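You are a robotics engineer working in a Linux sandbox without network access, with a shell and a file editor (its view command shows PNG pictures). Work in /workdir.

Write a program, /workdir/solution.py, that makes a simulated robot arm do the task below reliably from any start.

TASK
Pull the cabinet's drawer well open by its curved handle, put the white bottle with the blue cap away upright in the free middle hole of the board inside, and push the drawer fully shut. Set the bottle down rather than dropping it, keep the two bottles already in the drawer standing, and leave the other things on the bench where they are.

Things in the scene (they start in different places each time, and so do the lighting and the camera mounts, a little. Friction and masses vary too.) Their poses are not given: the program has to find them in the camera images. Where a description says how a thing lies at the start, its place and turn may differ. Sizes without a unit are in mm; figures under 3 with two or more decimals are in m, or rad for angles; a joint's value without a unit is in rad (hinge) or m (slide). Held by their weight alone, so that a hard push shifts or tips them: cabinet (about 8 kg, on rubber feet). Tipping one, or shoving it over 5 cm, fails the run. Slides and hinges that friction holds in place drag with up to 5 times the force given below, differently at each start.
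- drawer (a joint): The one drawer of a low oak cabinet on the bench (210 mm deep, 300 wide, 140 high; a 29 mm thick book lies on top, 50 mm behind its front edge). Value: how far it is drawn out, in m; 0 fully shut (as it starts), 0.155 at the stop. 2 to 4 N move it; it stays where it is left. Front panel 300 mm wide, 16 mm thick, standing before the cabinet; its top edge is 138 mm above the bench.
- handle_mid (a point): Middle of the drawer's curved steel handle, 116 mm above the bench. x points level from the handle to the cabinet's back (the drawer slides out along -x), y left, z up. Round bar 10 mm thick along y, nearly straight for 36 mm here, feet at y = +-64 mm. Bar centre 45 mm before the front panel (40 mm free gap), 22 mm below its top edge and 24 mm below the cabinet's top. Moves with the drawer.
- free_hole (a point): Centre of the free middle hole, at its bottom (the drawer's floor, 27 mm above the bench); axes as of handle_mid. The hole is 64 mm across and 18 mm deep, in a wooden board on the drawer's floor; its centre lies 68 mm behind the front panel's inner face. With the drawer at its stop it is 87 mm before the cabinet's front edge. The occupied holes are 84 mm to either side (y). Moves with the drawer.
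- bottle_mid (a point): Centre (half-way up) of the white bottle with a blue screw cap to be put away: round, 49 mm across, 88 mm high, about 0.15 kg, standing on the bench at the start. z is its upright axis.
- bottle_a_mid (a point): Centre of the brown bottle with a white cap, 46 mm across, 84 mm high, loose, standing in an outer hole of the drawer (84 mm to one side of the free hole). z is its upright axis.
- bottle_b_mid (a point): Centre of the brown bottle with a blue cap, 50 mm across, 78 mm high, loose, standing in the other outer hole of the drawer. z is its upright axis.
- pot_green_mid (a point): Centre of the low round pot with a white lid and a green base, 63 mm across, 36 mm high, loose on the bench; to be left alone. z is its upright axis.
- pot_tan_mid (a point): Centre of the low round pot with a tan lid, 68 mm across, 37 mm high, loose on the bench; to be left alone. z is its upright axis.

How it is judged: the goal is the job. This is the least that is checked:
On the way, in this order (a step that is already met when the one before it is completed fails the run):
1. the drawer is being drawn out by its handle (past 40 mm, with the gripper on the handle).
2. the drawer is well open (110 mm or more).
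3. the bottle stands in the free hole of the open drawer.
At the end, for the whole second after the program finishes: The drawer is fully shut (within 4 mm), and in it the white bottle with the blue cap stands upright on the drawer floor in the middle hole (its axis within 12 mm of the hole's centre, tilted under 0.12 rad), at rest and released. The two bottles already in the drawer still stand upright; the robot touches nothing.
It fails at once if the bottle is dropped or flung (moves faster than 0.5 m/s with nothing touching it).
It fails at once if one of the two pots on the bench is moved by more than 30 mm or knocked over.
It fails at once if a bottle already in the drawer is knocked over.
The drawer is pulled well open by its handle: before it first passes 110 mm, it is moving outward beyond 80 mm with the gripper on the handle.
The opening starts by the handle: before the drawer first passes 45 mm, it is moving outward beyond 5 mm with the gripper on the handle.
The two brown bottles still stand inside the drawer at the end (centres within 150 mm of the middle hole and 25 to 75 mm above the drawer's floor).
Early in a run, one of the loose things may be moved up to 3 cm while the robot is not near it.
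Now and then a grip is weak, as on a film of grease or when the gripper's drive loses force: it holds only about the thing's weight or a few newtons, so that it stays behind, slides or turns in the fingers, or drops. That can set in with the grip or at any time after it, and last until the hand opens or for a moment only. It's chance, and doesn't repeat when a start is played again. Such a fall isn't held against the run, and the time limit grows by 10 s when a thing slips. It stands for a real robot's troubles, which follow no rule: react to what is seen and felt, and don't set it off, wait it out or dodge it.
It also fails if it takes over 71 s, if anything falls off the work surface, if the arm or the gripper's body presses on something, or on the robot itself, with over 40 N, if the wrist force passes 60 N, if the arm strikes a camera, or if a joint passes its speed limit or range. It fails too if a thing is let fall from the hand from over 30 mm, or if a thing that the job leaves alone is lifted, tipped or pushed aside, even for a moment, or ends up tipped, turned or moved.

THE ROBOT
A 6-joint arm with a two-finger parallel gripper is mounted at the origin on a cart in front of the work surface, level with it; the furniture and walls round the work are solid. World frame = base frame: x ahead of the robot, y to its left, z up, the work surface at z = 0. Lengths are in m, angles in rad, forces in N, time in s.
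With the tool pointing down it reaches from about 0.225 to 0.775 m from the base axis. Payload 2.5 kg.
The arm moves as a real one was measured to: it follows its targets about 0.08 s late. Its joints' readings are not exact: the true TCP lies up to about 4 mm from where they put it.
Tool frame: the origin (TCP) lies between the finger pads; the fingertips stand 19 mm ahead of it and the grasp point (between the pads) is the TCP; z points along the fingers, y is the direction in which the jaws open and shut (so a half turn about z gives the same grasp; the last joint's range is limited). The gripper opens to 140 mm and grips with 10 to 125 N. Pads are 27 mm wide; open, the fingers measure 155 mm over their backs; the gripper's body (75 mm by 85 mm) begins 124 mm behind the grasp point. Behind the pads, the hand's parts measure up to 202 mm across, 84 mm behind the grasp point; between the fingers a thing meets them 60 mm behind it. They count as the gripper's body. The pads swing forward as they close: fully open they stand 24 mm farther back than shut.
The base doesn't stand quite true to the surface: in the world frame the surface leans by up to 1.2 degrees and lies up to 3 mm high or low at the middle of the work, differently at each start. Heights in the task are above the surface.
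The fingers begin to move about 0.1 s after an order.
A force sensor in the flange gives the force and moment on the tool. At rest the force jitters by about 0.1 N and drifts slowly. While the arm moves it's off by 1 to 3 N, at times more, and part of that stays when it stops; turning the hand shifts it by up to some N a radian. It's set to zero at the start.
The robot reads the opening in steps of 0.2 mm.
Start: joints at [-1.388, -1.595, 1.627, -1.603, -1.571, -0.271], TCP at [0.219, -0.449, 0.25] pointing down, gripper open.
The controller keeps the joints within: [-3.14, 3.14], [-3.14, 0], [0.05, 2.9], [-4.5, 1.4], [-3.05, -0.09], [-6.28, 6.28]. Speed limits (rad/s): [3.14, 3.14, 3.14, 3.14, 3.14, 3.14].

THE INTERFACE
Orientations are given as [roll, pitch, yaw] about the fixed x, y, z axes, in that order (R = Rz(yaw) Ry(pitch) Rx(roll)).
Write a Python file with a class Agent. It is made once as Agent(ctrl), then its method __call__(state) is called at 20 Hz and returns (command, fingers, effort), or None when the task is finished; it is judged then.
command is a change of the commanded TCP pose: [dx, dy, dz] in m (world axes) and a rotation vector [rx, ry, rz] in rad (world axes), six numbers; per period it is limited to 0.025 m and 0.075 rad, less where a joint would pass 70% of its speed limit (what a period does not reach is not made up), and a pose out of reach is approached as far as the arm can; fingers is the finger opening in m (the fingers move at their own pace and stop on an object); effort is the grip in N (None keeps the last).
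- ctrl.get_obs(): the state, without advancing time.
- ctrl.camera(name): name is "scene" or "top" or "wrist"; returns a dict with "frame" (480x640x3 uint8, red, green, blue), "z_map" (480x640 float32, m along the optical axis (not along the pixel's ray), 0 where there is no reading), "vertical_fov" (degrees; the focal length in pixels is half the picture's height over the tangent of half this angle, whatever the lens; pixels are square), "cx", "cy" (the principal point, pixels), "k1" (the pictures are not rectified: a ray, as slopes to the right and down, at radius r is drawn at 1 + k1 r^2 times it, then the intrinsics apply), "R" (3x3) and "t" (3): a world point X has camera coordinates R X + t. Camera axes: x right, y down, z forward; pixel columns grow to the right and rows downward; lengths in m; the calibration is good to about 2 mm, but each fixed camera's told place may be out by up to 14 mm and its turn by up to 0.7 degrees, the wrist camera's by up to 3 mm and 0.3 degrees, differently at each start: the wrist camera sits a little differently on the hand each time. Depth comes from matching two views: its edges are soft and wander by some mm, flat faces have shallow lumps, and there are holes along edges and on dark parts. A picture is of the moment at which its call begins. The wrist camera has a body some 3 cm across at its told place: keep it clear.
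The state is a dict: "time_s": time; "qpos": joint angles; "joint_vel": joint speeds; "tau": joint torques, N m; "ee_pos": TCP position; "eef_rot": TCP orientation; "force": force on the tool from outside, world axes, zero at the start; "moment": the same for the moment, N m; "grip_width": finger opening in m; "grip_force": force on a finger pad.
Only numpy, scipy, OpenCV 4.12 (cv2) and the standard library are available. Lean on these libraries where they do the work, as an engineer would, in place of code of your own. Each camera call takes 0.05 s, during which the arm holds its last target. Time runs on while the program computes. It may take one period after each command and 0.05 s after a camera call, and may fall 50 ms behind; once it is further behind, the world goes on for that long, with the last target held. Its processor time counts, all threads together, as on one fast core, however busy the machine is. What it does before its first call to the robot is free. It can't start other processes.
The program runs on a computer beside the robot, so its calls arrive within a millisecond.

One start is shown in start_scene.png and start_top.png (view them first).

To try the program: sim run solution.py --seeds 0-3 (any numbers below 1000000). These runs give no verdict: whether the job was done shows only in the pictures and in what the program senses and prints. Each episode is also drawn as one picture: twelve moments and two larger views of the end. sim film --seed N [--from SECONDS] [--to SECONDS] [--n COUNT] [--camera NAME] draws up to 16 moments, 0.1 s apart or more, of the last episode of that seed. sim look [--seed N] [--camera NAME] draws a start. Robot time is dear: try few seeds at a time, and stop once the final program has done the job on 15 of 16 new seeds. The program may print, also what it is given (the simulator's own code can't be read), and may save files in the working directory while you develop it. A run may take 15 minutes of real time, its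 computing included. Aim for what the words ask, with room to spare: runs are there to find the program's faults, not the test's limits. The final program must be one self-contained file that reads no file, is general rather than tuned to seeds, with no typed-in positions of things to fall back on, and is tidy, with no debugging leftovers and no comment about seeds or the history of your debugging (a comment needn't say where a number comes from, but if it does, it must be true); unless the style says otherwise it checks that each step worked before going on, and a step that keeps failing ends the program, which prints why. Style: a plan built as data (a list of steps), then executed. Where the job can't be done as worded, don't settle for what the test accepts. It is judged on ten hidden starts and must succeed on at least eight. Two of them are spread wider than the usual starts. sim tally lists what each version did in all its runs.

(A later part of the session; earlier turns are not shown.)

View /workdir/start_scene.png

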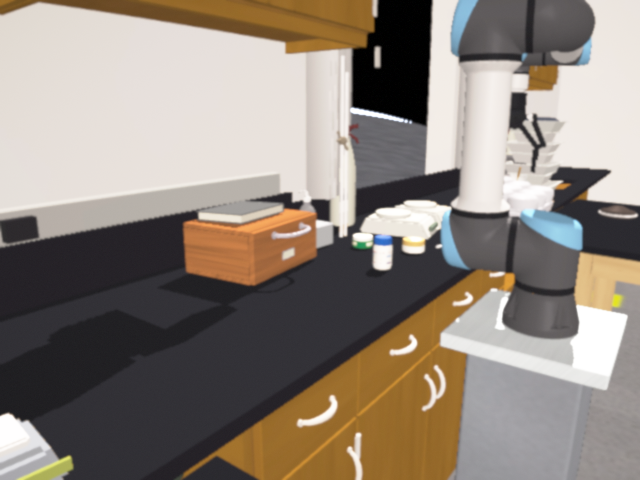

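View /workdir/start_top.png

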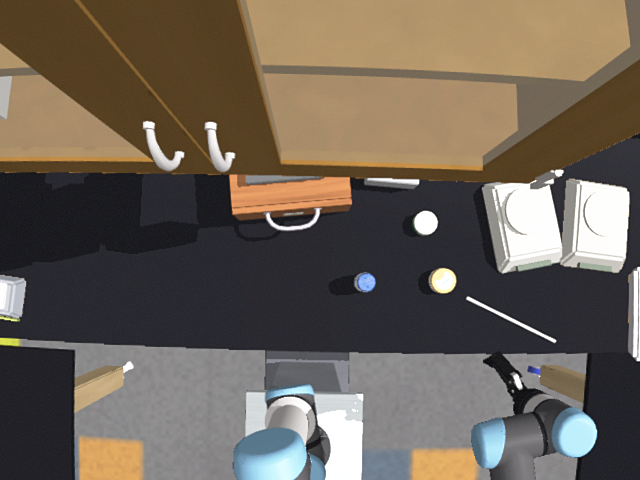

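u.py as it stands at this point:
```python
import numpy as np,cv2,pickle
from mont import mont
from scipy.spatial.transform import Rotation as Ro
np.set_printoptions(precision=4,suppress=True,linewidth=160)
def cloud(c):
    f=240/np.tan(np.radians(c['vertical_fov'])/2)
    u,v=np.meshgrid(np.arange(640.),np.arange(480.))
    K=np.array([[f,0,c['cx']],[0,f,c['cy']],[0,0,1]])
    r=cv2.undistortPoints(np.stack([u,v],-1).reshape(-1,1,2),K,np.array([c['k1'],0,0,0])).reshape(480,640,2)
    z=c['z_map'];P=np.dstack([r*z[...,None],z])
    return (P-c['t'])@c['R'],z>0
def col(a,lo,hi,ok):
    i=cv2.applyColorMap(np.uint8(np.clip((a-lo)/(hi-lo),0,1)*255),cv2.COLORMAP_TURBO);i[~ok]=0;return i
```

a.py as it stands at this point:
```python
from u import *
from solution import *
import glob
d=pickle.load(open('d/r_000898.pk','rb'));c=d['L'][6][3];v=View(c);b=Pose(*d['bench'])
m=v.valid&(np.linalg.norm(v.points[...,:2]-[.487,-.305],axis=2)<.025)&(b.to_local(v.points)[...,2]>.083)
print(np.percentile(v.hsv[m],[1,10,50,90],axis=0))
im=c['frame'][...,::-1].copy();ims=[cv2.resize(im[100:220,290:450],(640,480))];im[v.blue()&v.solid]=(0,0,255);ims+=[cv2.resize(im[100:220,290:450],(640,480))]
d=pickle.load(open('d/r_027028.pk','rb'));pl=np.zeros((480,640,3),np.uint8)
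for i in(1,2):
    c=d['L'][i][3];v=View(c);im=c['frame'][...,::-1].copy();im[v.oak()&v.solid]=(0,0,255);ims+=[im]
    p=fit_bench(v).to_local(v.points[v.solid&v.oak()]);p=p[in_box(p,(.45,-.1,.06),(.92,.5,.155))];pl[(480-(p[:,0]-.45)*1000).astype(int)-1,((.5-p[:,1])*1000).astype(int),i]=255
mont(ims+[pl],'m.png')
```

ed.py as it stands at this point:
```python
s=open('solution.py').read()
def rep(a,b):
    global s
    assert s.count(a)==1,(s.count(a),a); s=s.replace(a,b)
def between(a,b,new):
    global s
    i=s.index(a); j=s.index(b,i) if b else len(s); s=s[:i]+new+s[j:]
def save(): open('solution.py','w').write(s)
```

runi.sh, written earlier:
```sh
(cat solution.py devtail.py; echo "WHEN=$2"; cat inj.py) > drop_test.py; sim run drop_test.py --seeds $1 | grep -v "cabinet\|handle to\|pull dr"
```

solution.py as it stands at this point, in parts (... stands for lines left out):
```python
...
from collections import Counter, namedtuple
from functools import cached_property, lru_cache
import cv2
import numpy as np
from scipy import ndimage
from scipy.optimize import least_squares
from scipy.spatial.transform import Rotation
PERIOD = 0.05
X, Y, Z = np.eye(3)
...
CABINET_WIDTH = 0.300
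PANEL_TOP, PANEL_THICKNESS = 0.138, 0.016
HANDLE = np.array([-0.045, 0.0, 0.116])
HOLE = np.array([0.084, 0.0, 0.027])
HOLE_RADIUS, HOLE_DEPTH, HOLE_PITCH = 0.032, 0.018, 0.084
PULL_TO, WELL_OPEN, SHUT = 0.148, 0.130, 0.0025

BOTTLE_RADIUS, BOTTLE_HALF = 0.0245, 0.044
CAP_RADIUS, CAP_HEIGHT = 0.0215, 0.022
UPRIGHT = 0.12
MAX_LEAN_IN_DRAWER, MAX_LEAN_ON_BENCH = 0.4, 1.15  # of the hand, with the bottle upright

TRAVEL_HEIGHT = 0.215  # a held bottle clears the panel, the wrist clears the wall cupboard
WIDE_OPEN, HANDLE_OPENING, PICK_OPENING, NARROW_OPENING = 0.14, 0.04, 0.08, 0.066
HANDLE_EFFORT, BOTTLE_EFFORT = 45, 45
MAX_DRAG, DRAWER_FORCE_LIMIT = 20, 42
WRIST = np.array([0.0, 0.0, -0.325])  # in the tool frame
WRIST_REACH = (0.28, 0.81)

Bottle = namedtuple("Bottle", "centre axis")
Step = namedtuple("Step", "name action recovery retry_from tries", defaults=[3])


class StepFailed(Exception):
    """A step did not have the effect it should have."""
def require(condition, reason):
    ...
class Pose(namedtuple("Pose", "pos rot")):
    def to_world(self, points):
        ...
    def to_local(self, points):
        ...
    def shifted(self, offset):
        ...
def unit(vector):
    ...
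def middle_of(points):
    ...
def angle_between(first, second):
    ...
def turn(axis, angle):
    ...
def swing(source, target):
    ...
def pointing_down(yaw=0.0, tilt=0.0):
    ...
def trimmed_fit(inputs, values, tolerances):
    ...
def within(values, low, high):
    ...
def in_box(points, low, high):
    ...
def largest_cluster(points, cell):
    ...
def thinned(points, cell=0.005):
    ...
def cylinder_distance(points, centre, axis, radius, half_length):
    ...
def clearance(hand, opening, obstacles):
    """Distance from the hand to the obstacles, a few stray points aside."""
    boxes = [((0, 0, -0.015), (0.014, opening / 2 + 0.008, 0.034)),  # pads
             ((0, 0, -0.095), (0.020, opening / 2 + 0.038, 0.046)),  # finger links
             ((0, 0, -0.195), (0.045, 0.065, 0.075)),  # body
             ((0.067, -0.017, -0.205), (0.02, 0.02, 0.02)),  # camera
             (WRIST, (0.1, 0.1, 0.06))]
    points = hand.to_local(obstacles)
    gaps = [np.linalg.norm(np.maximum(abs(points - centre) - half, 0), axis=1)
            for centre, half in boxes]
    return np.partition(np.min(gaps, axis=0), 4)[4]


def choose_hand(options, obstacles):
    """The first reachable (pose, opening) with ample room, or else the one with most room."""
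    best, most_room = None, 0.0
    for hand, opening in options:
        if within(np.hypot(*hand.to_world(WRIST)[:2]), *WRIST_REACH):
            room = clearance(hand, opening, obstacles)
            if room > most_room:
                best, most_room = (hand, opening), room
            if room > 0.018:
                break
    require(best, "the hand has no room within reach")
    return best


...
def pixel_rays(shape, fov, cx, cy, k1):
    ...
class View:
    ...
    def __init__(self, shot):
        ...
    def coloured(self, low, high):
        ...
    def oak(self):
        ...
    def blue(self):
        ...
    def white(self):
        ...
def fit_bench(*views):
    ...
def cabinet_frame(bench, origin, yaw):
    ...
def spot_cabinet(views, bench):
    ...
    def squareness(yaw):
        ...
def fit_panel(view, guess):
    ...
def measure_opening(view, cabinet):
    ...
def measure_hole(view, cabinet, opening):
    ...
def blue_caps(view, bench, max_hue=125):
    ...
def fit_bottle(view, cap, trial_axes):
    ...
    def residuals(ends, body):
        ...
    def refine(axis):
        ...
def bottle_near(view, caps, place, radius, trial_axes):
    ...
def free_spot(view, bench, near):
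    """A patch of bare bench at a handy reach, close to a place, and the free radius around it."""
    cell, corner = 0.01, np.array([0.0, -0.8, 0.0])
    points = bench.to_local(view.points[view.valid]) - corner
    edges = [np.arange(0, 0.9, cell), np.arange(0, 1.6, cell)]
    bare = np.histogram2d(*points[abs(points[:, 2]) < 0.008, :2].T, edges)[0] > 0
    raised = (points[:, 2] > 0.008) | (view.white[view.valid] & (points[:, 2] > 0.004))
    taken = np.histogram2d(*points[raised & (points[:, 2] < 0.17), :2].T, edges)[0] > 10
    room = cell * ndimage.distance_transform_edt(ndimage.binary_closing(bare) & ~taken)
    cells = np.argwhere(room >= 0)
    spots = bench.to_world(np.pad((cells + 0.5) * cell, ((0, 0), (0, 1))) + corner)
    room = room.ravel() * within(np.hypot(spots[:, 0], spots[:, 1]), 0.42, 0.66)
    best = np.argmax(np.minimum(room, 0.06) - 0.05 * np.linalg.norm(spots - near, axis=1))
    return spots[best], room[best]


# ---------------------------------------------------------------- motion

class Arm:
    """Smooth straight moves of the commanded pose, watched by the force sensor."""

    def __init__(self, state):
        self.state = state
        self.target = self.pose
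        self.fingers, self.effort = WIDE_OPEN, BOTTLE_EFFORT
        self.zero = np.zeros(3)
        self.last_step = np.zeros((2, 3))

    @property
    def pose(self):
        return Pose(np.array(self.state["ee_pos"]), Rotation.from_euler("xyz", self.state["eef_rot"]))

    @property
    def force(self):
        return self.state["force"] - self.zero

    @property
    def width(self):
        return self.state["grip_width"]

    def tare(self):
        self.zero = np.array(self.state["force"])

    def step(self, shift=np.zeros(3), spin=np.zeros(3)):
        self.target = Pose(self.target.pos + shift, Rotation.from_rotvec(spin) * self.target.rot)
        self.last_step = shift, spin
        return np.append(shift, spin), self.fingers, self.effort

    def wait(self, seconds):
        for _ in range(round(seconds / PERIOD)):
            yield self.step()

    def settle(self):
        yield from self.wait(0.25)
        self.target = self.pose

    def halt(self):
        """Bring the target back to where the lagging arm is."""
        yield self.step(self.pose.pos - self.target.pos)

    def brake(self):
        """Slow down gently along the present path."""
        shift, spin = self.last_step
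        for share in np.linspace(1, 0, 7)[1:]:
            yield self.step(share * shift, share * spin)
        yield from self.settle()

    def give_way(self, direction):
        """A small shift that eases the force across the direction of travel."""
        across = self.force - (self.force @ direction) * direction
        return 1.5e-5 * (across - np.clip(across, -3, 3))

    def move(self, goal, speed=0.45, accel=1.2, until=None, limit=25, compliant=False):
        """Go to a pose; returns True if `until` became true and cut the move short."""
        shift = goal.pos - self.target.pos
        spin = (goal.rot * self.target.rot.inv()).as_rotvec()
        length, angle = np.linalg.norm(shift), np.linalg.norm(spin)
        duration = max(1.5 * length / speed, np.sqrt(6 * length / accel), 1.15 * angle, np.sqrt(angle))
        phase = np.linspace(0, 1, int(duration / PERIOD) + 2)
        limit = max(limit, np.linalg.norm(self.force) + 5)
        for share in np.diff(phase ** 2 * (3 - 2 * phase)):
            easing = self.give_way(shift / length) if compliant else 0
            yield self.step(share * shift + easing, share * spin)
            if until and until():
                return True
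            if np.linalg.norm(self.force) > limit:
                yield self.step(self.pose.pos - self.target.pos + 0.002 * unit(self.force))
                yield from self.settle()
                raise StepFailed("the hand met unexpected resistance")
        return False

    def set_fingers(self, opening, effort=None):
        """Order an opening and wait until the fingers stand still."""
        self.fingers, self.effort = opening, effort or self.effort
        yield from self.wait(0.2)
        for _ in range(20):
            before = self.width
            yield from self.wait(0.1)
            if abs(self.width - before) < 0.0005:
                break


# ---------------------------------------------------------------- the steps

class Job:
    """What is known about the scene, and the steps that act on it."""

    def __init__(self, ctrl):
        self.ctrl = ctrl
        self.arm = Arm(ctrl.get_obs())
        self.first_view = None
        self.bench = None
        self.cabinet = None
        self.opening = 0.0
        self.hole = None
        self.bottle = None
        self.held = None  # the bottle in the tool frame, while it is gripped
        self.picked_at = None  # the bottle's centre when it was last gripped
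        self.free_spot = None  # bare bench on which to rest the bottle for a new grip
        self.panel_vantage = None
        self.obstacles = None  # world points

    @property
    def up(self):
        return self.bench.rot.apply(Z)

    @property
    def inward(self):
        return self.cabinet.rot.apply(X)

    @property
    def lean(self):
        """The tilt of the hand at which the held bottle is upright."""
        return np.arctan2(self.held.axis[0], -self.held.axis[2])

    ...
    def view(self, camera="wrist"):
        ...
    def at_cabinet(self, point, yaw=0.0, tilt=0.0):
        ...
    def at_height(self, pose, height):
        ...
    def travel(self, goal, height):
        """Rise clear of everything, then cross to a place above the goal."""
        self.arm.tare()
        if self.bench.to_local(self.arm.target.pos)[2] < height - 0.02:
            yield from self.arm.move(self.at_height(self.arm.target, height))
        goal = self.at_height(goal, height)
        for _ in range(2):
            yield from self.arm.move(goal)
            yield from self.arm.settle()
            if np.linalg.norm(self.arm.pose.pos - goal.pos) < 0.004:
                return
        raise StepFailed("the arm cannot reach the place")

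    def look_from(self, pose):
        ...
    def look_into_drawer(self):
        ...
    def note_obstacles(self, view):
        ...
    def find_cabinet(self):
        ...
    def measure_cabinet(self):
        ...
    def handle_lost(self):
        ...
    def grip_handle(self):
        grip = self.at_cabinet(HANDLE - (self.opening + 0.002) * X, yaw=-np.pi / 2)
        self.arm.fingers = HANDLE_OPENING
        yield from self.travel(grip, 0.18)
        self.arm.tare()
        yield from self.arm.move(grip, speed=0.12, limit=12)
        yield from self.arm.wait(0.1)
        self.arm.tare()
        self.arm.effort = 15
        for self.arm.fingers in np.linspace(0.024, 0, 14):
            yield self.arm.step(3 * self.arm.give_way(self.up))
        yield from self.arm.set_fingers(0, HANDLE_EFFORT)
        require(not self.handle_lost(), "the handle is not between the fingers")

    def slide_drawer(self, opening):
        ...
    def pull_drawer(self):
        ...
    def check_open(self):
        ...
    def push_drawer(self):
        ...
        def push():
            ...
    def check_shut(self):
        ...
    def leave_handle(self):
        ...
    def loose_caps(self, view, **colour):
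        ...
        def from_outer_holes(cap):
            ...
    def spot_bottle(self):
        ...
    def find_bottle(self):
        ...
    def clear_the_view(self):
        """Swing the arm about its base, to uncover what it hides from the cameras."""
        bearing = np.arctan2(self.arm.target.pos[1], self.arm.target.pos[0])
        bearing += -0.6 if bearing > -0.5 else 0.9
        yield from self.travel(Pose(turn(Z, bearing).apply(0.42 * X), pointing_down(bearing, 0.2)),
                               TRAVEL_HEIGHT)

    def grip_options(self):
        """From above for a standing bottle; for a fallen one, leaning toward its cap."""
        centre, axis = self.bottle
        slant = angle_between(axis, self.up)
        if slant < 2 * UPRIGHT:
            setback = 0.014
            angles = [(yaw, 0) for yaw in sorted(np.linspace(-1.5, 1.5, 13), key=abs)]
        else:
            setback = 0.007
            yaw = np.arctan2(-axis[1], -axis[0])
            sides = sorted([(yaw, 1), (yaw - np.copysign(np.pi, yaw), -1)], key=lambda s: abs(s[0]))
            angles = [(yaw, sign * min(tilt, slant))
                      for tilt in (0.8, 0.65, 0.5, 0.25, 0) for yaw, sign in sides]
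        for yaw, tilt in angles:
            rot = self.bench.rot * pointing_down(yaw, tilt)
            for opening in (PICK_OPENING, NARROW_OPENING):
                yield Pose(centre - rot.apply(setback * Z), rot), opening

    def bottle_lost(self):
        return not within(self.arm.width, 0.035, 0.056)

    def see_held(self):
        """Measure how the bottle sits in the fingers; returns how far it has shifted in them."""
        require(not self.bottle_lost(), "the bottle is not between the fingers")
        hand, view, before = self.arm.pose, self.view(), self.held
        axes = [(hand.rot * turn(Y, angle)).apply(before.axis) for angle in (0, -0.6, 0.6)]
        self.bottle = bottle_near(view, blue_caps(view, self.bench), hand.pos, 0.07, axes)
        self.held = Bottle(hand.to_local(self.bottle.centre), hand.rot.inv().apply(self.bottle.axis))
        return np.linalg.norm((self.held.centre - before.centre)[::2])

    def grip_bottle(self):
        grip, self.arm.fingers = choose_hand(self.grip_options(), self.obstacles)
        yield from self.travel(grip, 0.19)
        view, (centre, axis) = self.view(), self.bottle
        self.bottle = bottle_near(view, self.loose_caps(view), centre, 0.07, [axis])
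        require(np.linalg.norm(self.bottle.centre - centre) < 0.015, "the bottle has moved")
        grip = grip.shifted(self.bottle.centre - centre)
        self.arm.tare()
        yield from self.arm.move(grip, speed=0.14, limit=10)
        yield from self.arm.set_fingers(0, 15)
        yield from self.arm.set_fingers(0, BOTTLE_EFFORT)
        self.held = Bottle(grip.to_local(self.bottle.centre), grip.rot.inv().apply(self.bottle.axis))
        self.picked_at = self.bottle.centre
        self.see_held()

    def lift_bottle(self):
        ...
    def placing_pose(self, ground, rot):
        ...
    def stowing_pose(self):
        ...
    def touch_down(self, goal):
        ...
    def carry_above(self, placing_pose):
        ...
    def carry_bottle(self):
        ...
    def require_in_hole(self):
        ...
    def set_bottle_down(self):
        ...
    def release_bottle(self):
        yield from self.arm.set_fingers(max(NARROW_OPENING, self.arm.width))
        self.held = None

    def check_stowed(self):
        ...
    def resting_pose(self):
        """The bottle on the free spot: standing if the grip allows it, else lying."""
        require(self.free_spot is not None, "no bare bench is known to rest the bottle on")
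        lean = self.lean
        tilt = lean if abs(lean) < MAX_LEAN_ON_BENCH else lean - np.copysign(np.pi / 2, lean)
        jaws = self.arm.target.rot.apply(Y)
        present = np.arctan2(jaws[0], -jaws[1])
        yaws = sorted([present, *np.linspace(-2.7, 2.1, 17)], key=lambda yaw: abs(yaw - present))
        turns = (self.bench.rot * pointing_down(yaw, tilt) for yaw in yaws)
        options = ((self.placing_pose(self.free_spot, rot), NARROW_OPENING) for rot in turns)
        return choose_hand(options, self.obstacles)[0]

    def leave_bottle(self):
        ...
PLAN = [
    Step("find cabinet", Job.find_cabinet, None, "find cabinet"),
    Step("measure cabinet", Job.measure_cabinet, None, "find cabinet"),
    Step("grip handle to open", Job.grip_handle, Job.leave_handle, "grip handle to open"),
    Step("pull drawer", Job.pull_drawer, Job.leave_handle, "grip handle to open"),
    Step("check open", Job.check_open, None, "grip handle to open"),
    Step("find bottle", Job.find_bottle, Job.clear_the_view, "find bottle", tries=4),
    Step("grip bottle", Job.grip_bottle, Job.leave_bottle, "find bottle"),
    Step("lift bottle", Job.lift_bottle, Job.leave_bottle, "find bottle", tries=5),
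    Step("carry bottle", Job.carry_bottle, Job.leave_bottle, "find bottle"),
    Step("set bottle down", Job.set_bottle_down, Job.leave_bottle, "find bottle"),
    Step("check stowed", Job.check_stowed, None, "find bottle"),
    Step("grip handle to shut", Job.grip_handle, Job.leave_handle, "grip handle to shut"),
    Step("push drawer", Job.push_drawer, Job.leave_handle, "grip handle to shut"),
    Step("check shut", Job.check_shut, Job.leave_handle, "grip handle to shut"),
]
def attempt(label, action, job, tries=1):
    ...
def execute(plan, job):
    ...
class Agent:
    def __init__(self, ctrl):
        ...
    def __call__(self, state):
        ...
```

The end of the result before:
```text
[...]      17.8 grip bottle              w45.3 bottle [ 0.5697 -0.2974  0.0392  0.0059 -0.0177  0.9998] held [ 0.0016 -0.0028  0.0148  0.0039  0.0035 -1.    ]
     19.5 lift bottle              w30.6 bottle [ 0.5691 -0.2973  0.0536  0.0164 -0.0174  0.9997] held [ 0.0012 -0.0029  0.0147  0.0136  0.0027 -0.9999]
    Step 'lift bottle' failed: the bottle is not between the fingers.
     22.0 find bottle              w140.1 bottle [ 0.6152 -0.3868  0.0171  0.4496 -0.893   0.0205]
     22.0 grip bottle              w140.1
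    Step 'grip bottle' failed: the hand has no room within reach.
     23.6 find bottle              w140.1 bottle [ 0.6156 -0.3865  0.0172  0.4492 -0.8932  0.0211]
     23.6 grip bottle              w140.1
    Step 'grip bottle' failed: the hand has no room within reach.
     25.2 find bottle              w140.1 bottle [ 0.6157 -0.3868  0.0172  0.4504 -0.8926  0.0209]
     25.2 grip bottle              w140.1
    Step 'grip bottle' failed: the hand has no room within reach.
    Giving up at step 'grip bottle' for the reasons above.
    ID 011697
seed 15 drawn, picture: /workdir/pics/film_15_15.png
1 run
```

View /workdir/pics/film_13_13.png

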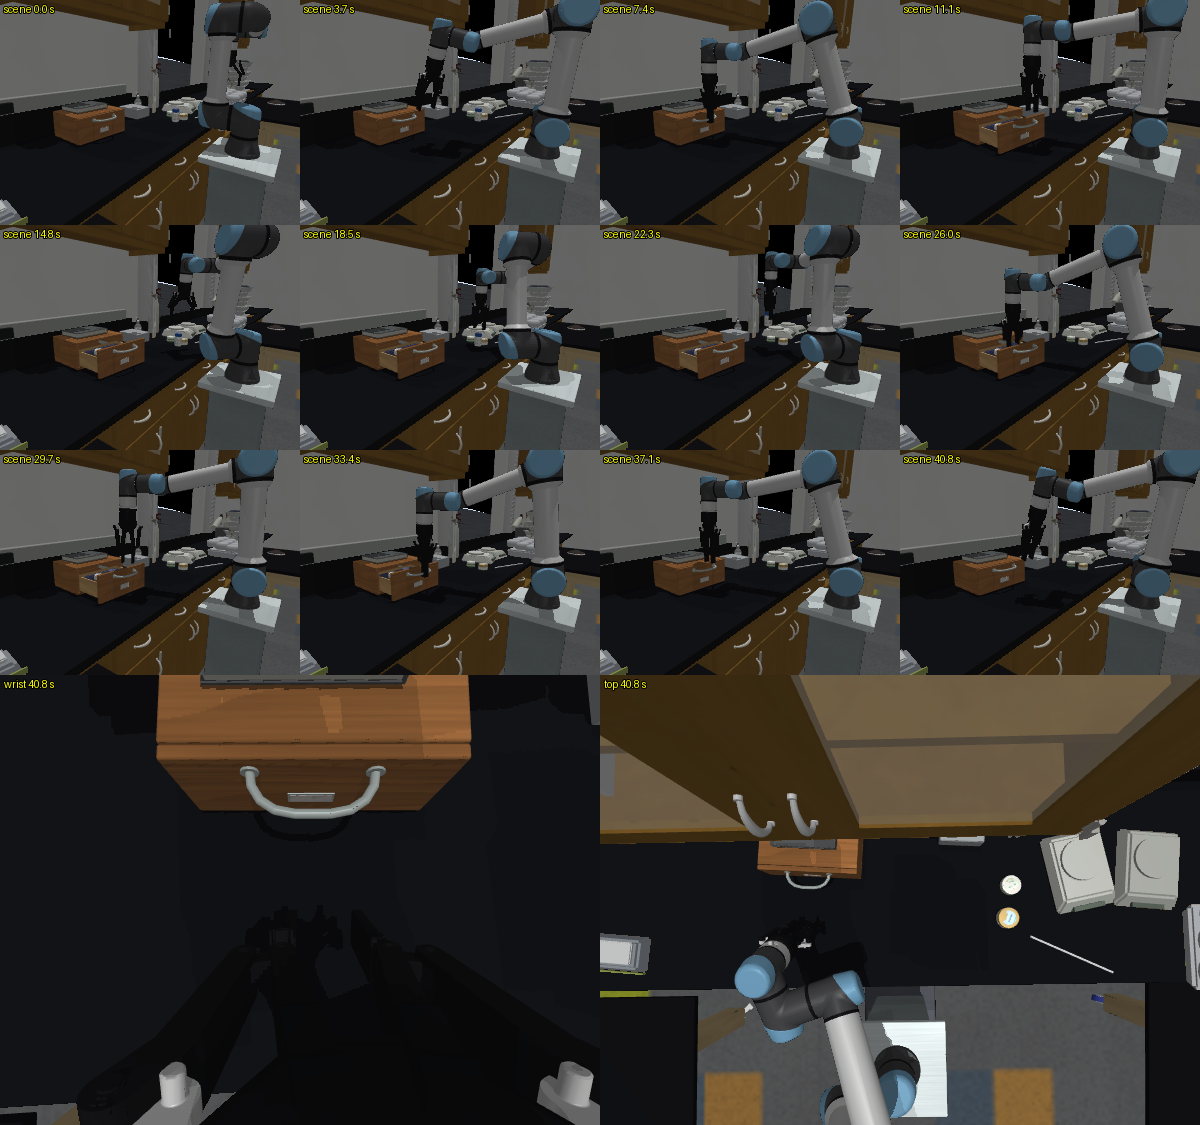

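```bash
cd /workdir; cat > a.py <<'E'
from u import *
ims=[]
for k in('003690','011697'):
    L=pickle.load(open('d/r_%s.pk'%k,'rb'))['L'];ims+=[x[3]['frame'][...,::-1] for x in (L[-3:] if k[1]=='0' else [L[6]]+L[-2:])]
mont(ims,'m.png')
E
python3 a.py
```

View /workdir/m.png

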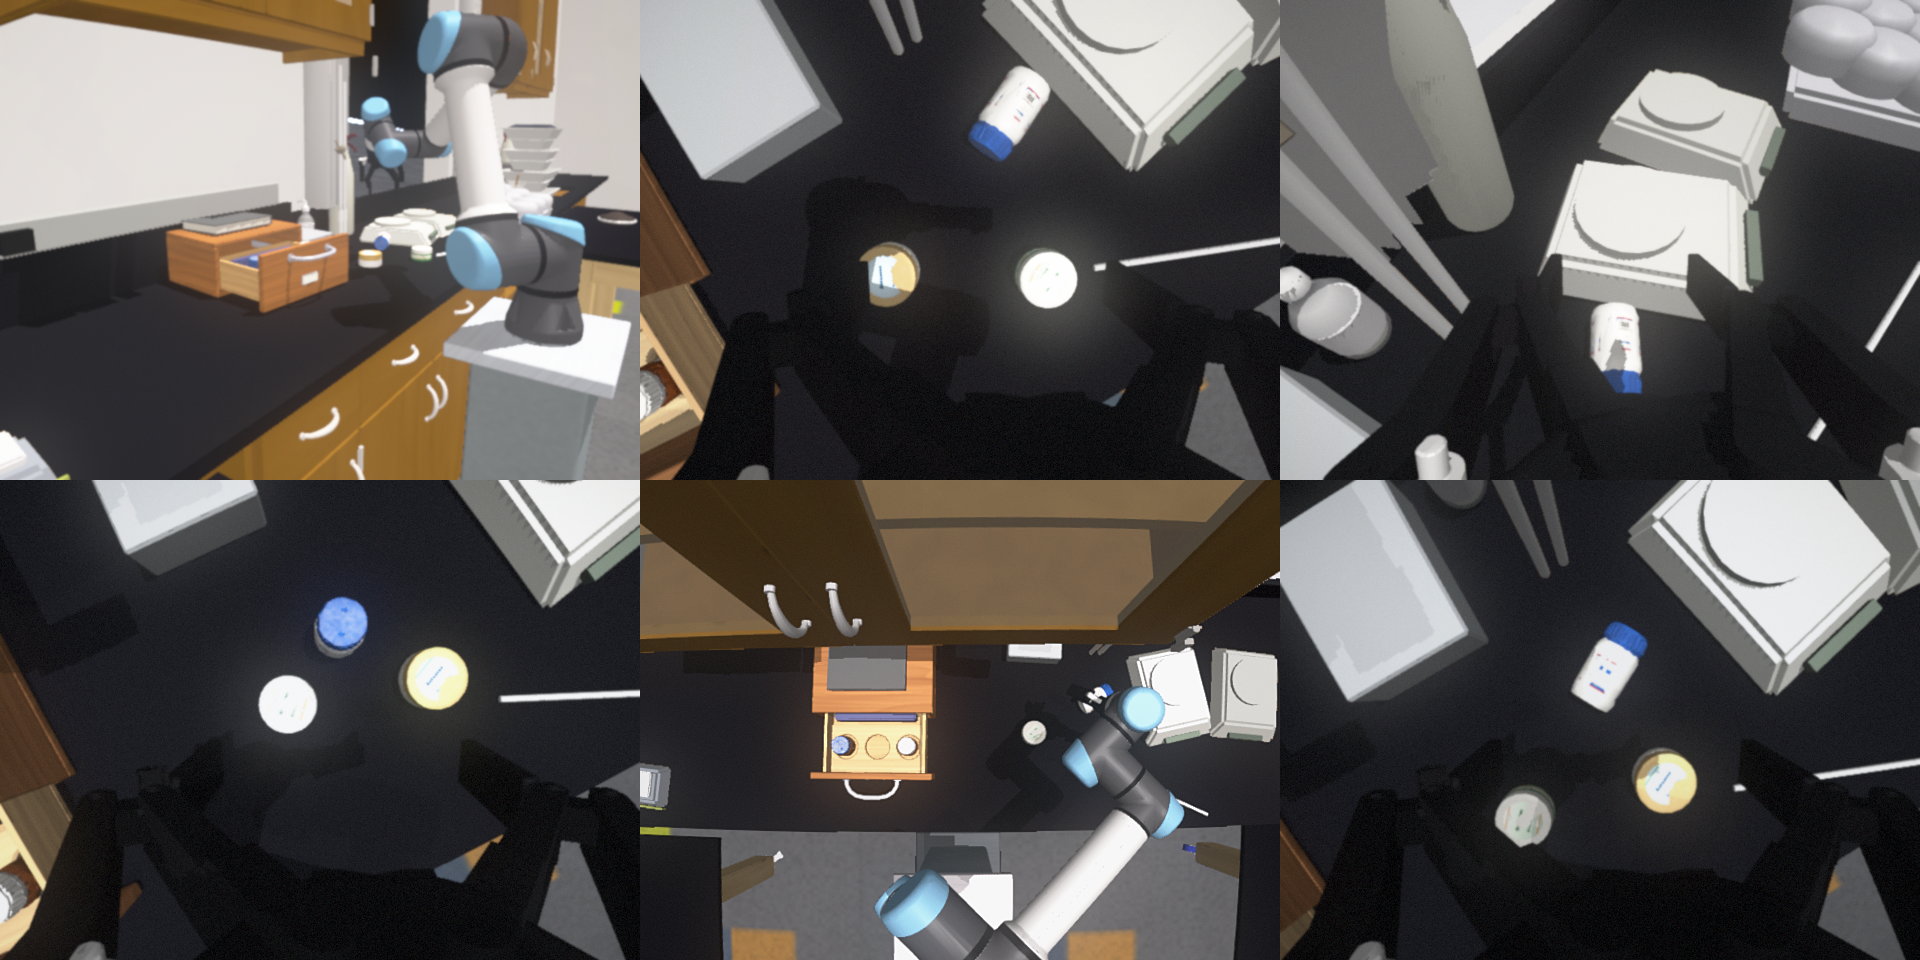

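```bash
cd /workdir; cat > e6.py <<'E'
from ed import *
between("        view, (centre, axis) = self.view()","        self.arm.tare()","")
rep("(WRIST, (0.1, 0.1, 0.06))","(WRIST, (0.06, 0.06, 0.06))")
rep("(0.8, 0.65, 0.5, 0.25, 0)","(0.8, 0.65, 0.5, 0.25, 0, -0.25)")
save()
E
grep -q "the bottle has moved" solution.py && python3 e6.py
sh runi.sh 14 "('carry bottle',6)"; sh runi.sh 15 "('lift bottle',24)"
```

```text
seed 14: ran (61.72 s, 0.62 s of it while the program computed)
  peaks (forces smoothed over 0.04 s; joint_speed as a share of its limit): {'wrist_N': 22.85, 'joint_speed': 0.54}
  printed:
     12.8 check open               w40.0 opening 0.1486 hole [-0.0006 -0.0009  0.0011]
     14.5 find bottle              w140.1 bottle [ 0.5198 -0.3273  0.0436  0.0011  0.012   0.9999]
     17.6 grip bottle              w45.5 bottle [ 0.5217 -0.3275  0.045   0.0048  0.0039  1.    ] held [ 0.0017  0.0002  0.013   0.0125  0.0048 -0.9999]
     19.3 lift bottle              w45.5 bottle [ 0.5201 -0.3261  0.2011  0.006   0.0107  0.9999] held [ 0.0014  0.0001  0.0129  0.0133 -0.0024 -0.9999]
     20.6 carry bottle             w0.0
    Step 'carry bottle' failed: the bottle is not between the fingers.
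     23.4 find bottle              w140.1 bottle [ 0.6502 -0.4372  0.0262 -0.5192  0.8541  0.0297]
     27.3 grip bottle              w44.4 bottle [ 0.6499 -0.4372  0.0279 -0.5226  0.8522  0.0269] held [ 0.0008  0.0003  0.0058 -0.669   0.004  -0.7433]
     29.1 lift bottle              w44.4 bottle [ 0.6485 -0.4356  0.2123 -0.5255  0.8503  0.0294] held [ 0.0008  0.0003  0.0058 -0.6673  0.0073 -0.7447]
    Step 'lift bottle' failed: the bottle is held too askew for the drawer.
     37.8 find bottle              w140.1 bottle [ 0.5538 -0.3562  0.0443 -0.0164  0.0039  0.9999]
     41.2 grip bottle              w45.5 bottle [ 0.5562 -0.3568  0.0458  0.0051  0.0039  1.    ] held [ 0.0021  0.0005  0.0129  0.0129  0.0048 -0.9999]
     42.9 lift bottle              w45.5 bottle [ 0.5545 -0.355   0.2016  0.0151  0.0162  0.9998] held [ 0.0018 -0.      0.0129  0.0224 -0.0079 -0.9997]
     44.8 carry bottle             w45.5 bottle [ 0.5894  0.0977  0.1982 -0.0141  0.019   0.9997] held [ 0.0019  0.0005  0.0129  0.014  -0.0102 -0.9999]
     47.7 set bottle down          w66.0 b-hole [ 0.0001  0.0005  0.0455 -0.0015  0.0013  1.    ]
     49.3 check stowed             w66.0 opening 0.1485 hole [-0.0006 -0.0009  0.0011] b-hole [ 0.001  -0.0009  0.0447 -0.0019 -0.0043  1.    ]
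     57.5 push drawer              w40.0
     60.2 check shut               w40.0 opening -0.0001
    Done: the bottle is put away and the drawer is shut.
    ID 003690
seed 14 drawn, picture: /workdir/pics/film_16_14.png
1 run
seed 15: ran (27.76 s, 0.86 s of it while the program computed)
  peaks (forces smoothed over 0.04 s; joint_speed as a share of its limit): {'wrist_N': 11.19, 'joint_speed': 0.47}
  printed:
     12.8 check open               w40.0 opening 0.1462 hole [-0.0008 -0.0001  0.0006]
     14.6 find bottle              w140.1 bottle [ 0.5678 -0.2998  0.038   0.0097 -0.0293  0.9995]
     17.8 grip bottle              w45.3 bottle [ 0.5696 -0.297   0.0392  0.0014 -0.0158  0.9999] held [ 0.0016 -0.003   0.0133 -0.0005  0.0016 -1.    ]
     19.5 lift bottle              w30.6 bottle [ 0.5692 -0.2972  0.0536  0.0156 -0.0218  0.9996] held [ 0.0013 -0.0029  0.0134  0.013   0.007  -0.9999]
    Step 'lift bottle' failed: the bottle is not between the fingers.
     22.0 find bottle              w140.1 bottle [ 0.5365 -0.3679  0.0166 -0.0291 -0.9992  0.0264]
     22.0 grip bottle              w140.1
    Step 'grip bottle' failed: the hand has no room within reach.
     23.7 find bottle              w140.1 bottle [ 0.5367 -0.3676  0.0166 -0.026  -0.9993  0.0283]
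     23.7 grip bottle              w140.1
    Step 'grip bottle' failed: the hand has no room within reach.
     25.3 find bottle              w140.1 bottle [ 0.5365 -0.3673  0.0164 -0.025  -0.9993  0.0272]
     25.3 grip bottle              w140.1
    Step 'grip bottle' failed: the hand has no room within reach.
    Giving up at step 'grip bottle' for the reasons above.
    ID 011697
seed 15 drawn, picture: /workdir/pics/film_17_15.png
1 run
```

```bash
cd /workdir; python3 a.py
```

View /workdir/m.png

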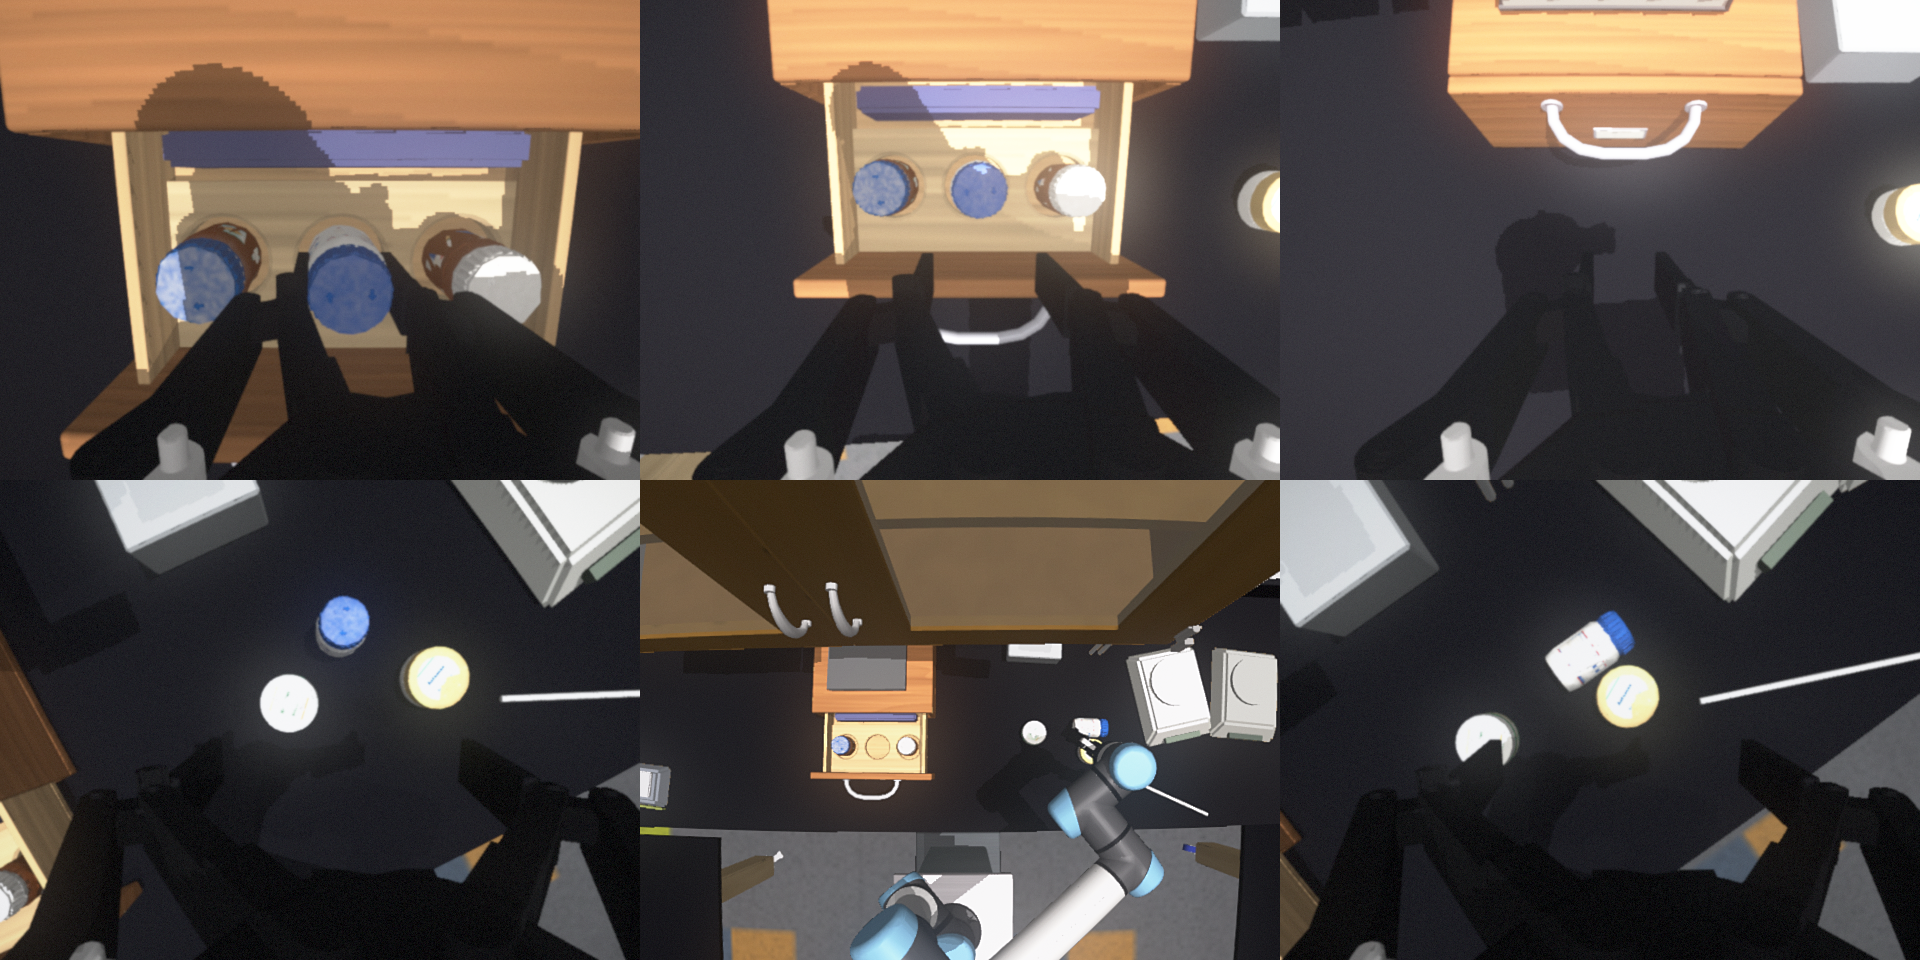

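```bash
cd /workdir; cat > e7.py <<'E'
from ed import *
rep("WIDE_OPEN, HANDLE_OPENING, PICK_OPENING, NARROW_OPENING = 0.14, 0.04, 0.08, 0.066","WIDE_OPEN, HANDLE_OPENING = 0.14, 0.04\nAMPLE_SLACK, TIGHT_SLACK = 0.031, 0.017  # of the open fingers around the bottle")
rep('''    @property
    def lean(self):
        """The tilt of the hand at which the held bottle is upright."""
        return np.arctan2''','''    @property
    def held_by_ends(self):
        return self.held is not None and abs(self.held.axis[1]) > 0.7

    @property
    def span(self):
        """The size of the bottle between the pads."""
        return 2 * (BOTTLE_HALF if self.held_by_ends else BOTTLE_RADIUS)

    @property
    def lean(self):
        """The tilt of the hand at which the held bottle is upright."""
        return np.pi / 2 if self.held_by_ends else np.arctan2''')
between("    def grip_options","    def see_held",'''    def grip_options(self):
        """Grips as (pose, opening), the handiest first.

        A standing bottle is taken from above. A fallen one is taken with the hand leaning toward
        its cap, so that it can be stood up, or by its two ends if its sides are hemmed in.
        """
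        centre, axis = self.bottle

        def grips(yaw, tilt, setback, span=2 * BOTTLE_RADIUS):
            rot = self.bench.rot * pointing_down(yaw, tilt)
            pose = Pose(centre - rot.apply(setback * Z), rot)
            return [(pose, span + AMPLE_SLACK), (pose, span + TIGHT_SLACK)]

        slant = angle_between(axis, self.up)
        if slant < 2 * UPRIGHT:
            for yaw in sorted(np.linspace(-1.75, 1.25, 13), key=lambda yaw: abs(yaw + 0.2)):
                yield from grips(yaw, 0, 0.014)
            return
        to_base = np.arctan2(-axis[1], -axis[0])
        sides = [(to_base, 1), (to_base - np.copysign(np.pi, to_base), -1)]
        for tilt in (0.8, 0.65, 0.5, 0.25, 0, -0.25):
            for yaw, sign in sorted(sides, key=lambda side: abs(side[0])):
                yield from grips(yaw, sign * min(tilt, slant), 0.007)
        if abs(slant - np.pi / 2) < 2 * UPRIGHT:
            yield from grips(to_base - np.copysign(np.pi / 2, to_base), 0, -0.003, 2 * BOTTLE_HALF)

    def bottle_lost(self):
        return not within(self.arm.width - self.span, -0.014, 0.007)

''')
rep("max(NARROW_OPENING, self.arm.width)","max(self.span + TIGHT_SLACK, self.arm.width)")
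between("        yaws = sorted([present","        return choose_hand(options",'''
        def awkwardness(yaw):
            """A lying bottle is easiest to stand up when it lies across the line from the base."""
            axis = pointing_down(yaw, tilt).apply(self.held.axis)
            return abs(yaw - present) + 4 * max(abs(axis @ unit(self.free_spot)), 0.4)

        yaws = sorted([present, *np.linspace(-2.7, 2.1, 17)], key=awkwardness)
        turns = (self.bench.rot * pointing_down(yaw, tilt) for yaw in yaws)
        options = ((self.placing_pose(self.free_spot, r), self.span + TIGHT_SLACK) for r in turns)
''')
rep("room > 0.018","room > 0.013")
save()
E
grep -q held_by_ends solution.py || python3 e7.py
sh runi.sh 15 "('lift bottle',24)"; sh runi.sh 16 "('carry bottle',13)"; sh runi.sh 12 "('set bottle down',3)"
```

```text
seed 15: stopped at 71.00 s: out of time (71.0 s, 0.74 s of it while the program computed)
  peaks (forces smoothed over 0.04 s; joint_speed as a share of its limit): {'wrist_N': 20.09, 'joint_speed': 0.47}
  printed:
     12.8 check open               w40.0 opening 0.1461 hole [-0.001  -0.0004  0.0006]
     14.6 find bottle              w140.1 bottle [ 0.5683 -0.3004  0.038  -0.0143 -0.0229  0.9996]
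     17.8 grip bottle              w45.5 bottle [ 0.571  -0.2976  0.0392  0.0116 -0.0246  0.9996] held [ 0.0016 -0.0035  0.0133  0.012   0.0078 -0.9999]
     19.5 lift bottle              w30.6 bottle [ 0.571  -0.2978  0.0536  0.0069 -0.0279  0.9996] held [ 0.0019 -0.0034  0.0134  0.0073  0.0117 -0.9999]
    Step 'lift bottle' failed: the bottle is not between the fingers.
     21.8 find bottle              w140.1 bottle [ 0.6023 -0.4     0.0168  0.22   -0.9753  0.0211]
     25.7 grip bottle              w44.9 bottle [ 0.6064 -0.4043  0.0173  0.2292 -0.9732  0.0172] held [ 0.0048 -0.003   0.0057  0.9606 -0.0095 -0.2778]
     27.5 lift bottle              w44.9 bottle [ 0.6069 -0.4069  0.1999  0.2327 -0.9724  0.0169] held [ 0.0048 -0.0031  0.0058  0.9605 -0.013  -0.2779]
    Step 'lift bottle' failed: the bottle is held too askew for the drawer.
     35.4 find bottle              w140.1 bottle [ 0.5542 -0.2994  0.0178 -0.228  -0.9734  0.0216]
     40.7 grip bottle              w45.1 bottle [ 0.5506 -0.3002  0.019  -0.216  -0.9761  0.0243] held [-0.0007 -0.0035  0.0053 -0.7724  0.0123 -0.635 ]
     42.5 lift bottle              w45.1 bottle [ 0.5511 -0.303   0.2037 -0.2112 -0.9771  0.026 ] held [-0.0007 -0.0034  0.0053 -0.7715  0.0169 -0.636 ]
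    Step 'lift bottle' failed: the bottle is held too askew for the drawer.
     52.1 find bottle              w140.1 bottle [ 0.4486 -0.2741  0.0377 -0.0022 -0.0316  0.9995]
     55.5 grip bottle              w45.3 bottle [ 0.4514 -0.272   0.0389  0.015  -0.0188  0.9997] held [ 0.0019 -0.0029  0.0132  0.0137  0.0014 -0.9999]
     57.2 lift bottle              w45.3 bottle [ 0.4516 -0.274   0.1959  0.0222 -0.0217  0.9995] held [ 0.0018 -0.003   0.0132  0.0207  0.0021 -0.9998]
     59.1 carry bottle             w45.3 bottle [ 0.4904  0.1923  0.2028 -0.0116 -0.012   0.9999] held [ 0.0017 -0.0032  0.0132  0.0058 -0.0025 -1.    ]
     62.1 set bottle down          w66.0 b-hole [ 0.0007  0.0002  0.0445  0.0032 -0.0038  1.    ]
     63.6 check stowed             w66.0 opening 0.1462 hole [-0.001  -0.0004  0.0006] b-hole [-0.0002 -0.0017  0.0442 -0.0054  0.006   1.    ]
     71.0 push drawer              w7.1
seed 15 drawn, picture: /workdir/pics/film_18_15.png
1 run
seed 16: stopped at 81.00 s: out of time (81.0 s, 1.32 s of it while the program computed)
  peaks (forces smoothed over 0.04 s; joint_speed as a share of its limit): {'wrist_N': 33.01, 'joint_speed': 0.49}
  printed:
     12.9 check open               w40.0 opening 0.1485 hole [-0.0008 -0.0005  0.0012]
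     14.9 find bottle              w140.1 bottle [ 0.4731 -0.3006  0.0493  0.043   0.0162  0.9989]
     18.4 grip bottle              w45.5 bottle [ 0.4778 -0.2989  0.0503  0.0179  0.0202  0.9996] held [ 0.0048 -0.0008  0.0135  0.0137 -0.0069 -0.9999]
     20.1 lift bottle              w45.5 bottle [ 0.4784 -0.2972  0.2067  0.0207  0.0182  0.9996] held [ 0.0045 -0.0009  0.0135  0.0156 -0.0051 -0.9999]
     21.7 carry bottle             w0.0
    Step 'carry bottle' failed: the bottle is not between the fingers.
     23.9 find bottle              w140.1 bottle [0.5188 0.0201 0.0262 0.4782 0.8781 0.016 ]
     28.1 grip bottle              w45.1 bottle [0.5189 0.021  0.0271 0.4694 0.8829 0.0144] held [ 0.0008 -0.0006  0.0064  0.9996 -0.01   -0.0257]
     29.9 lift bottle              w44.4 bottle [0.5204 0.0236 0.2093 0.4702 0.8823 0.0201] held [ 0.0017 -0.0006  0.0076  0.9995 -0.009  -0.0315]
    Step 'lift bottle' failed: the bottle is held too askew for the drawer.
     37.6 find bottle              w140.1 bottle [ 0.6035 -0.0065  0.0264  0.3629  0.9316  0.0186]
     41.9 grip bottle              w44.6 bottle [ 0.6038 -0.0052  0.0272  0.3498  0.9367  0.0159] held [ 0.0012 -0.0005  0.0066  0.9995 -0.014  -0.0268]
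     43.7 lift bottle              w44.6 bottle [ 0.6048 -0.0035  0.21    0.3519  0.9359  0.0176] held [ 0.0013 -0.0005  0.0066  0.9995 -0.0119 -0.0286]
    Step 'lift bottle' failed: the bottle is held too askew for the drawer.
     51.4 find bottle              w140.1 bottle [0.5149 0.0133 0.0264 0.3623 0.9319 0.0206]
     55.7 grip bottle              w44.9 bottle [0.5151 0.0144 0.0271 0.3527 0.9356 0.0166] held [ 0.001  -0.0006  0.0067  0.9996 -0.0102 -0.0276]
     57.5 lift bottle              w44.6 bottle [0.5163 0.0163 0.2103 0.3548 0.9348 0.0182] held [ 0.0012 -0.0005  0.0067  0.9995 -0.0081 -0.0293]
    Step 'lift bottle' failed: the bottle is held too askew for the drawer.
     65.2 find bottle              w140.1 bottle [ 0.5941 -0.0267  0.0265  0.3562  0.9341  0.0228]
     69.6 grip bottle              w44.6 bottle [ 0.5943 -0.0255  0.0274  0.3445  0.9387  0.0162] held [ 0.0011 -0.0005  0.0066  0.9996 -0.0126 -0.0271]
     71.4 lift bottle              w44.6 bottle [ 0.5952 -0.0237  0.2102  0.3474  0.9376  0.0174] held [ 0.0012 -0.0006  0.0066  0.9996 -0.0095 -0.0284]
    Step 'lift bottle' failed: the bottle is held too askew for the drawer.
     79.1 find bottle              w140.1 bottle [0.5151 0.0136 0.0263 0.3601 0.9327 0.0175]
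     81.0 grip bottle              w80.0
seed 16 drawn, picture: /workdir/pics/film_19_16.png
1 run
seed 12: ran (46.93 s, 0.42 s of it while the program computed)
  peaks (forces smoothed over 0.04 s; joint_speed as a share of its limit): {'wrist_N': 18.0, 'joint_speed': 0.52}
  printed:
     13.0 check open               w40.0 opening 0.1465 hole [-0.0007 -0.0008 -0.0002]
     14.8 find bottle              w140.1 bottle [ 0.5333 -0.1618  0.0463 -0.0076  0.0207  0.9998]
     18.0 grip bottle              w45.5 bottle [ 0.5362 -0.1625  0.0475 -0.0043  0.0238  0.9997] held [ 0.0027 -0.0001  0.0134  0.0042 -0.0157 -0.9999]
     19.7 lift bottle              w45.5 bottle [ 0.5338 -0.1602  0.2041  0.0008  0.005   1.    ] held [ 0.0021 -0.0007  0.0133  0.0129  0.0008 -0.9999]
     21.4 carry bottle             w45.5 bottle [ 0.5001  0.2474  0.2001 -0.0121  0.0037  0.9999] held [ 0.0022 -0.0009  0.0134  0.0123  0.0054 -0.9999]
     22.0 set bottle down          w30.6
    Step 'set bottle down' failed: the bottle slipped out.
     24.7 find bottle              w140.1 b-hole [-0.0129  0.0022  0.0438  0.0378 -0.0032  0.9993]
     27.8 grip bottle              w45.5 b-hole [-0.0075  0.0024  0.0446  0.0069  0.0029  1.    ] held [ 0.0051 -0.0008  0.0135  0.0073 -0.0041 -1.    ]
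     29.4 lift bottle              w45.5 bottle [ 0.493   0.2502  0.1998 -0.0084  0.0109  0.9999] held [ 0.0054 -0.0006  0.0136  0.0025 -0.0028 -1.    ]
     30.1 carry bottle             w45.5 bottle [ 0.4995  0.2472  0.1998 -0.0119  0.0152  0.9998] held [ 0.0049 -0.0005  0.0136  0.0007 -0.0061 -1.    ]
     33.1 set bottle down          w66.0 b-hole [0.0006 0.0005 0.0447 0.002  0.0061 1.    ]
     34.7 check stowed             w66.0 opening 0.1456 hole [-0.0007 -0.0008 -0.0002] b-hole [-0.0001 -0.001   0.0444 -0.0097 -0.0016  1.    ]
     42.7 push drawer              w40.0
     45.5 check shut               w40.0 opening -0.0
    Done: the bottle is put away and the drawer is shut.
    ID 037052
seed 12 drawn, picture: /workdir/pics/film_20_12.png
1 run
```

```bash
cd /workdir; cat > e8.py <<'E'
from ed import *
rep('''    """Distance from the hand to the obstacles, a few stray points aside."""
''','''    """Distance from the hand to the obstacles, a few stray points aside; 0 if out of reach."""
    if not within(np.hypot(*hand.to_world(WRIST)[:2]), *WRIST_REACH):
        return 0.0
''')
between("        if within(np.hypot(*hand.to_world(WRIST)","    require(best,",'''        room = clearance(hand, opening, obstacles)
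        if room > most_room:
            best, most_room = (hand, opening), room
        if room > AMPLE_ROOM:
            break
''')
rep("The first reachable (pose","The first (pose")
rep("WRIST_REACH = (0.28, 0.81)","WRIST_REACH = (0.28, 0.81)\nAMPLE_ROOM = 0.013")
between('''            """A lying bottle is easiest''',"        yaws = sorted([present",'''            """The turn needed, and more if it leaves no room for the grip that stands it up."""
            x, y, z = pointing_down(yaw, tilt).apply(self.held.axis)
            next_grip = Pose(self.free_spot + 0.03 * self.up, pointing_down(np.arctan2(-y, -x), 0.65))
            room = clearance(next_grip, 2 * BOTTLE_RADIUS + TIGHT_SLACK, self.obstacles)
            return abs(yaw - present) + 2 * np.pi * (z < 0.5 and room < AMPLE_ROOM)

''')
rep("np.linspace(-2.7, 2.1, 17)","np.linspace(-3.0, 2.7, 20)")
save()
E
grep -q AMPLE_ROOM solution.py || python3 e8.py
sh runi.sh 16 "('carry bottle',13)"
```

```text
seed 16: stopped at 71.00 s: out of time (71.0 s, 1.03 s of it while the program computed)
  peaks (forces smoothed over 0.04 s; joint_speed as a share of its limit): {'wrist_N': 16.4, 'joint_speed': 0.49}
  printed:
     12.9 check open               w40.0 opening 0.1485 hole [-0.0008 -0.0005  0.0012]
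     14.9 find bottle              w140.1 bottle [ 0.4731 -0.3006  0.0493  0.043   0.0162  0.9989]
     18.4 grip bottle              w45.5 bottle [ 0.4778 -0.2989  0.0503  0.0179  0.0202  0.9996] held [ 0.0048 -0.0008  0.0135  0.0137 -0.0069 -0.9999]
     20.1 lift bottle              w45.5 bottle [ 0.4784 -0.2972  0.2067  0.0207  0.0182  0.9996] held [ 0.0045 -0.0009  0.0135  0.0156 -0.0051 -0.9999]
     21.7 carry bottle             w0.0
    Step 'carry bottle' failed: the bottle is not between the fingers.
     23.9 find bottle              w140.1 bottle [0.5188 0.0201 0.0262 0.4782 0.8781 0.016 ]
     28.1 grip bottle              w44.9 bottle [0.519  0.021  0.027  0.4689 0.8831 0.0155] held [ 0.0008 -0.0006  0.0065  0.9996 -0.0105 -0.0266]
     29.9 lift bottle              w44.9 bottle [0.5201 0.0228 0.2103 0.4682 0.8834 0.0191] held [ 0.0009 -0.0005  0.0066  0.9995 -0.0113 -0.0305]
    Step 'lift bottle' failed: the bottle is held too askew for the drawer.
     39.0 find bottle              w140.1 bottle [ 0.6027 -0.0048  0.0263  0.6194 -0.7841  0.0386]
     43.5 grip bottle              w45.3 bottle [ 0.6041 -0.0056  0.0273  0.6288 -0.7772  0.0255] held [ 0.0005 -0.0006  0.0054  0.6802 -0.0116 -0.733 ]
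     45.2 lift bottle              w45.3 bottle [ 0.6055 -0.004   0.2123  0.6292 -0.7765  0.0327] held [ 0.0006 -0.0006  0.0055  0.6753 -0.0121 -0.7375]
    Step 'lift bottle' failed: the bottle is held too askew for the drawer.
     53.7 find bottle              w140.1 bottle [ 0.5342 -0.0657  0.047  -0.0013  0.0078  1.    ]
     57.1 grip bottle              w45.3 bottle [ 0.5367 -0.0654  0.0482  0.0233  0.003   0.9997] held [ 0.002  -0.0009  0.0132  0.0183  0.002  -0.9998]
     58.8 lift bottle              w45.3 bottle [ 0.5375 -0.0638  0.2044  0.0207  0.0085  0.9997] held [ 0.0019 -0.001   0.0132  0.0137 -0.0027 -0.9999]
     60.4 carry bottle             w45.3 bottle [0.4827 0.2223 0.2022 0.0104 0.0156 0.9998] held [ 0.002  -0.0002  0.0132  0.0163 -0.0065 -0.9998]
     63.4 set bottle down          w66.0 b-hole [ 0.0002 -0.      0.0444 -0.0034  0.0068  1.    ]
     64.9 check stowed             w66.0 opening 0.1485 hole [-0.0008 -0.0005  0.0012] b-hole [ 0.0005 -0.0011  0.0442 -0.0102  0.0061  0.9999]
     71.0 push drawer              w7.1
seed 16 drawn, picture: /workdir/pics/film_21_16.png
1 run
```

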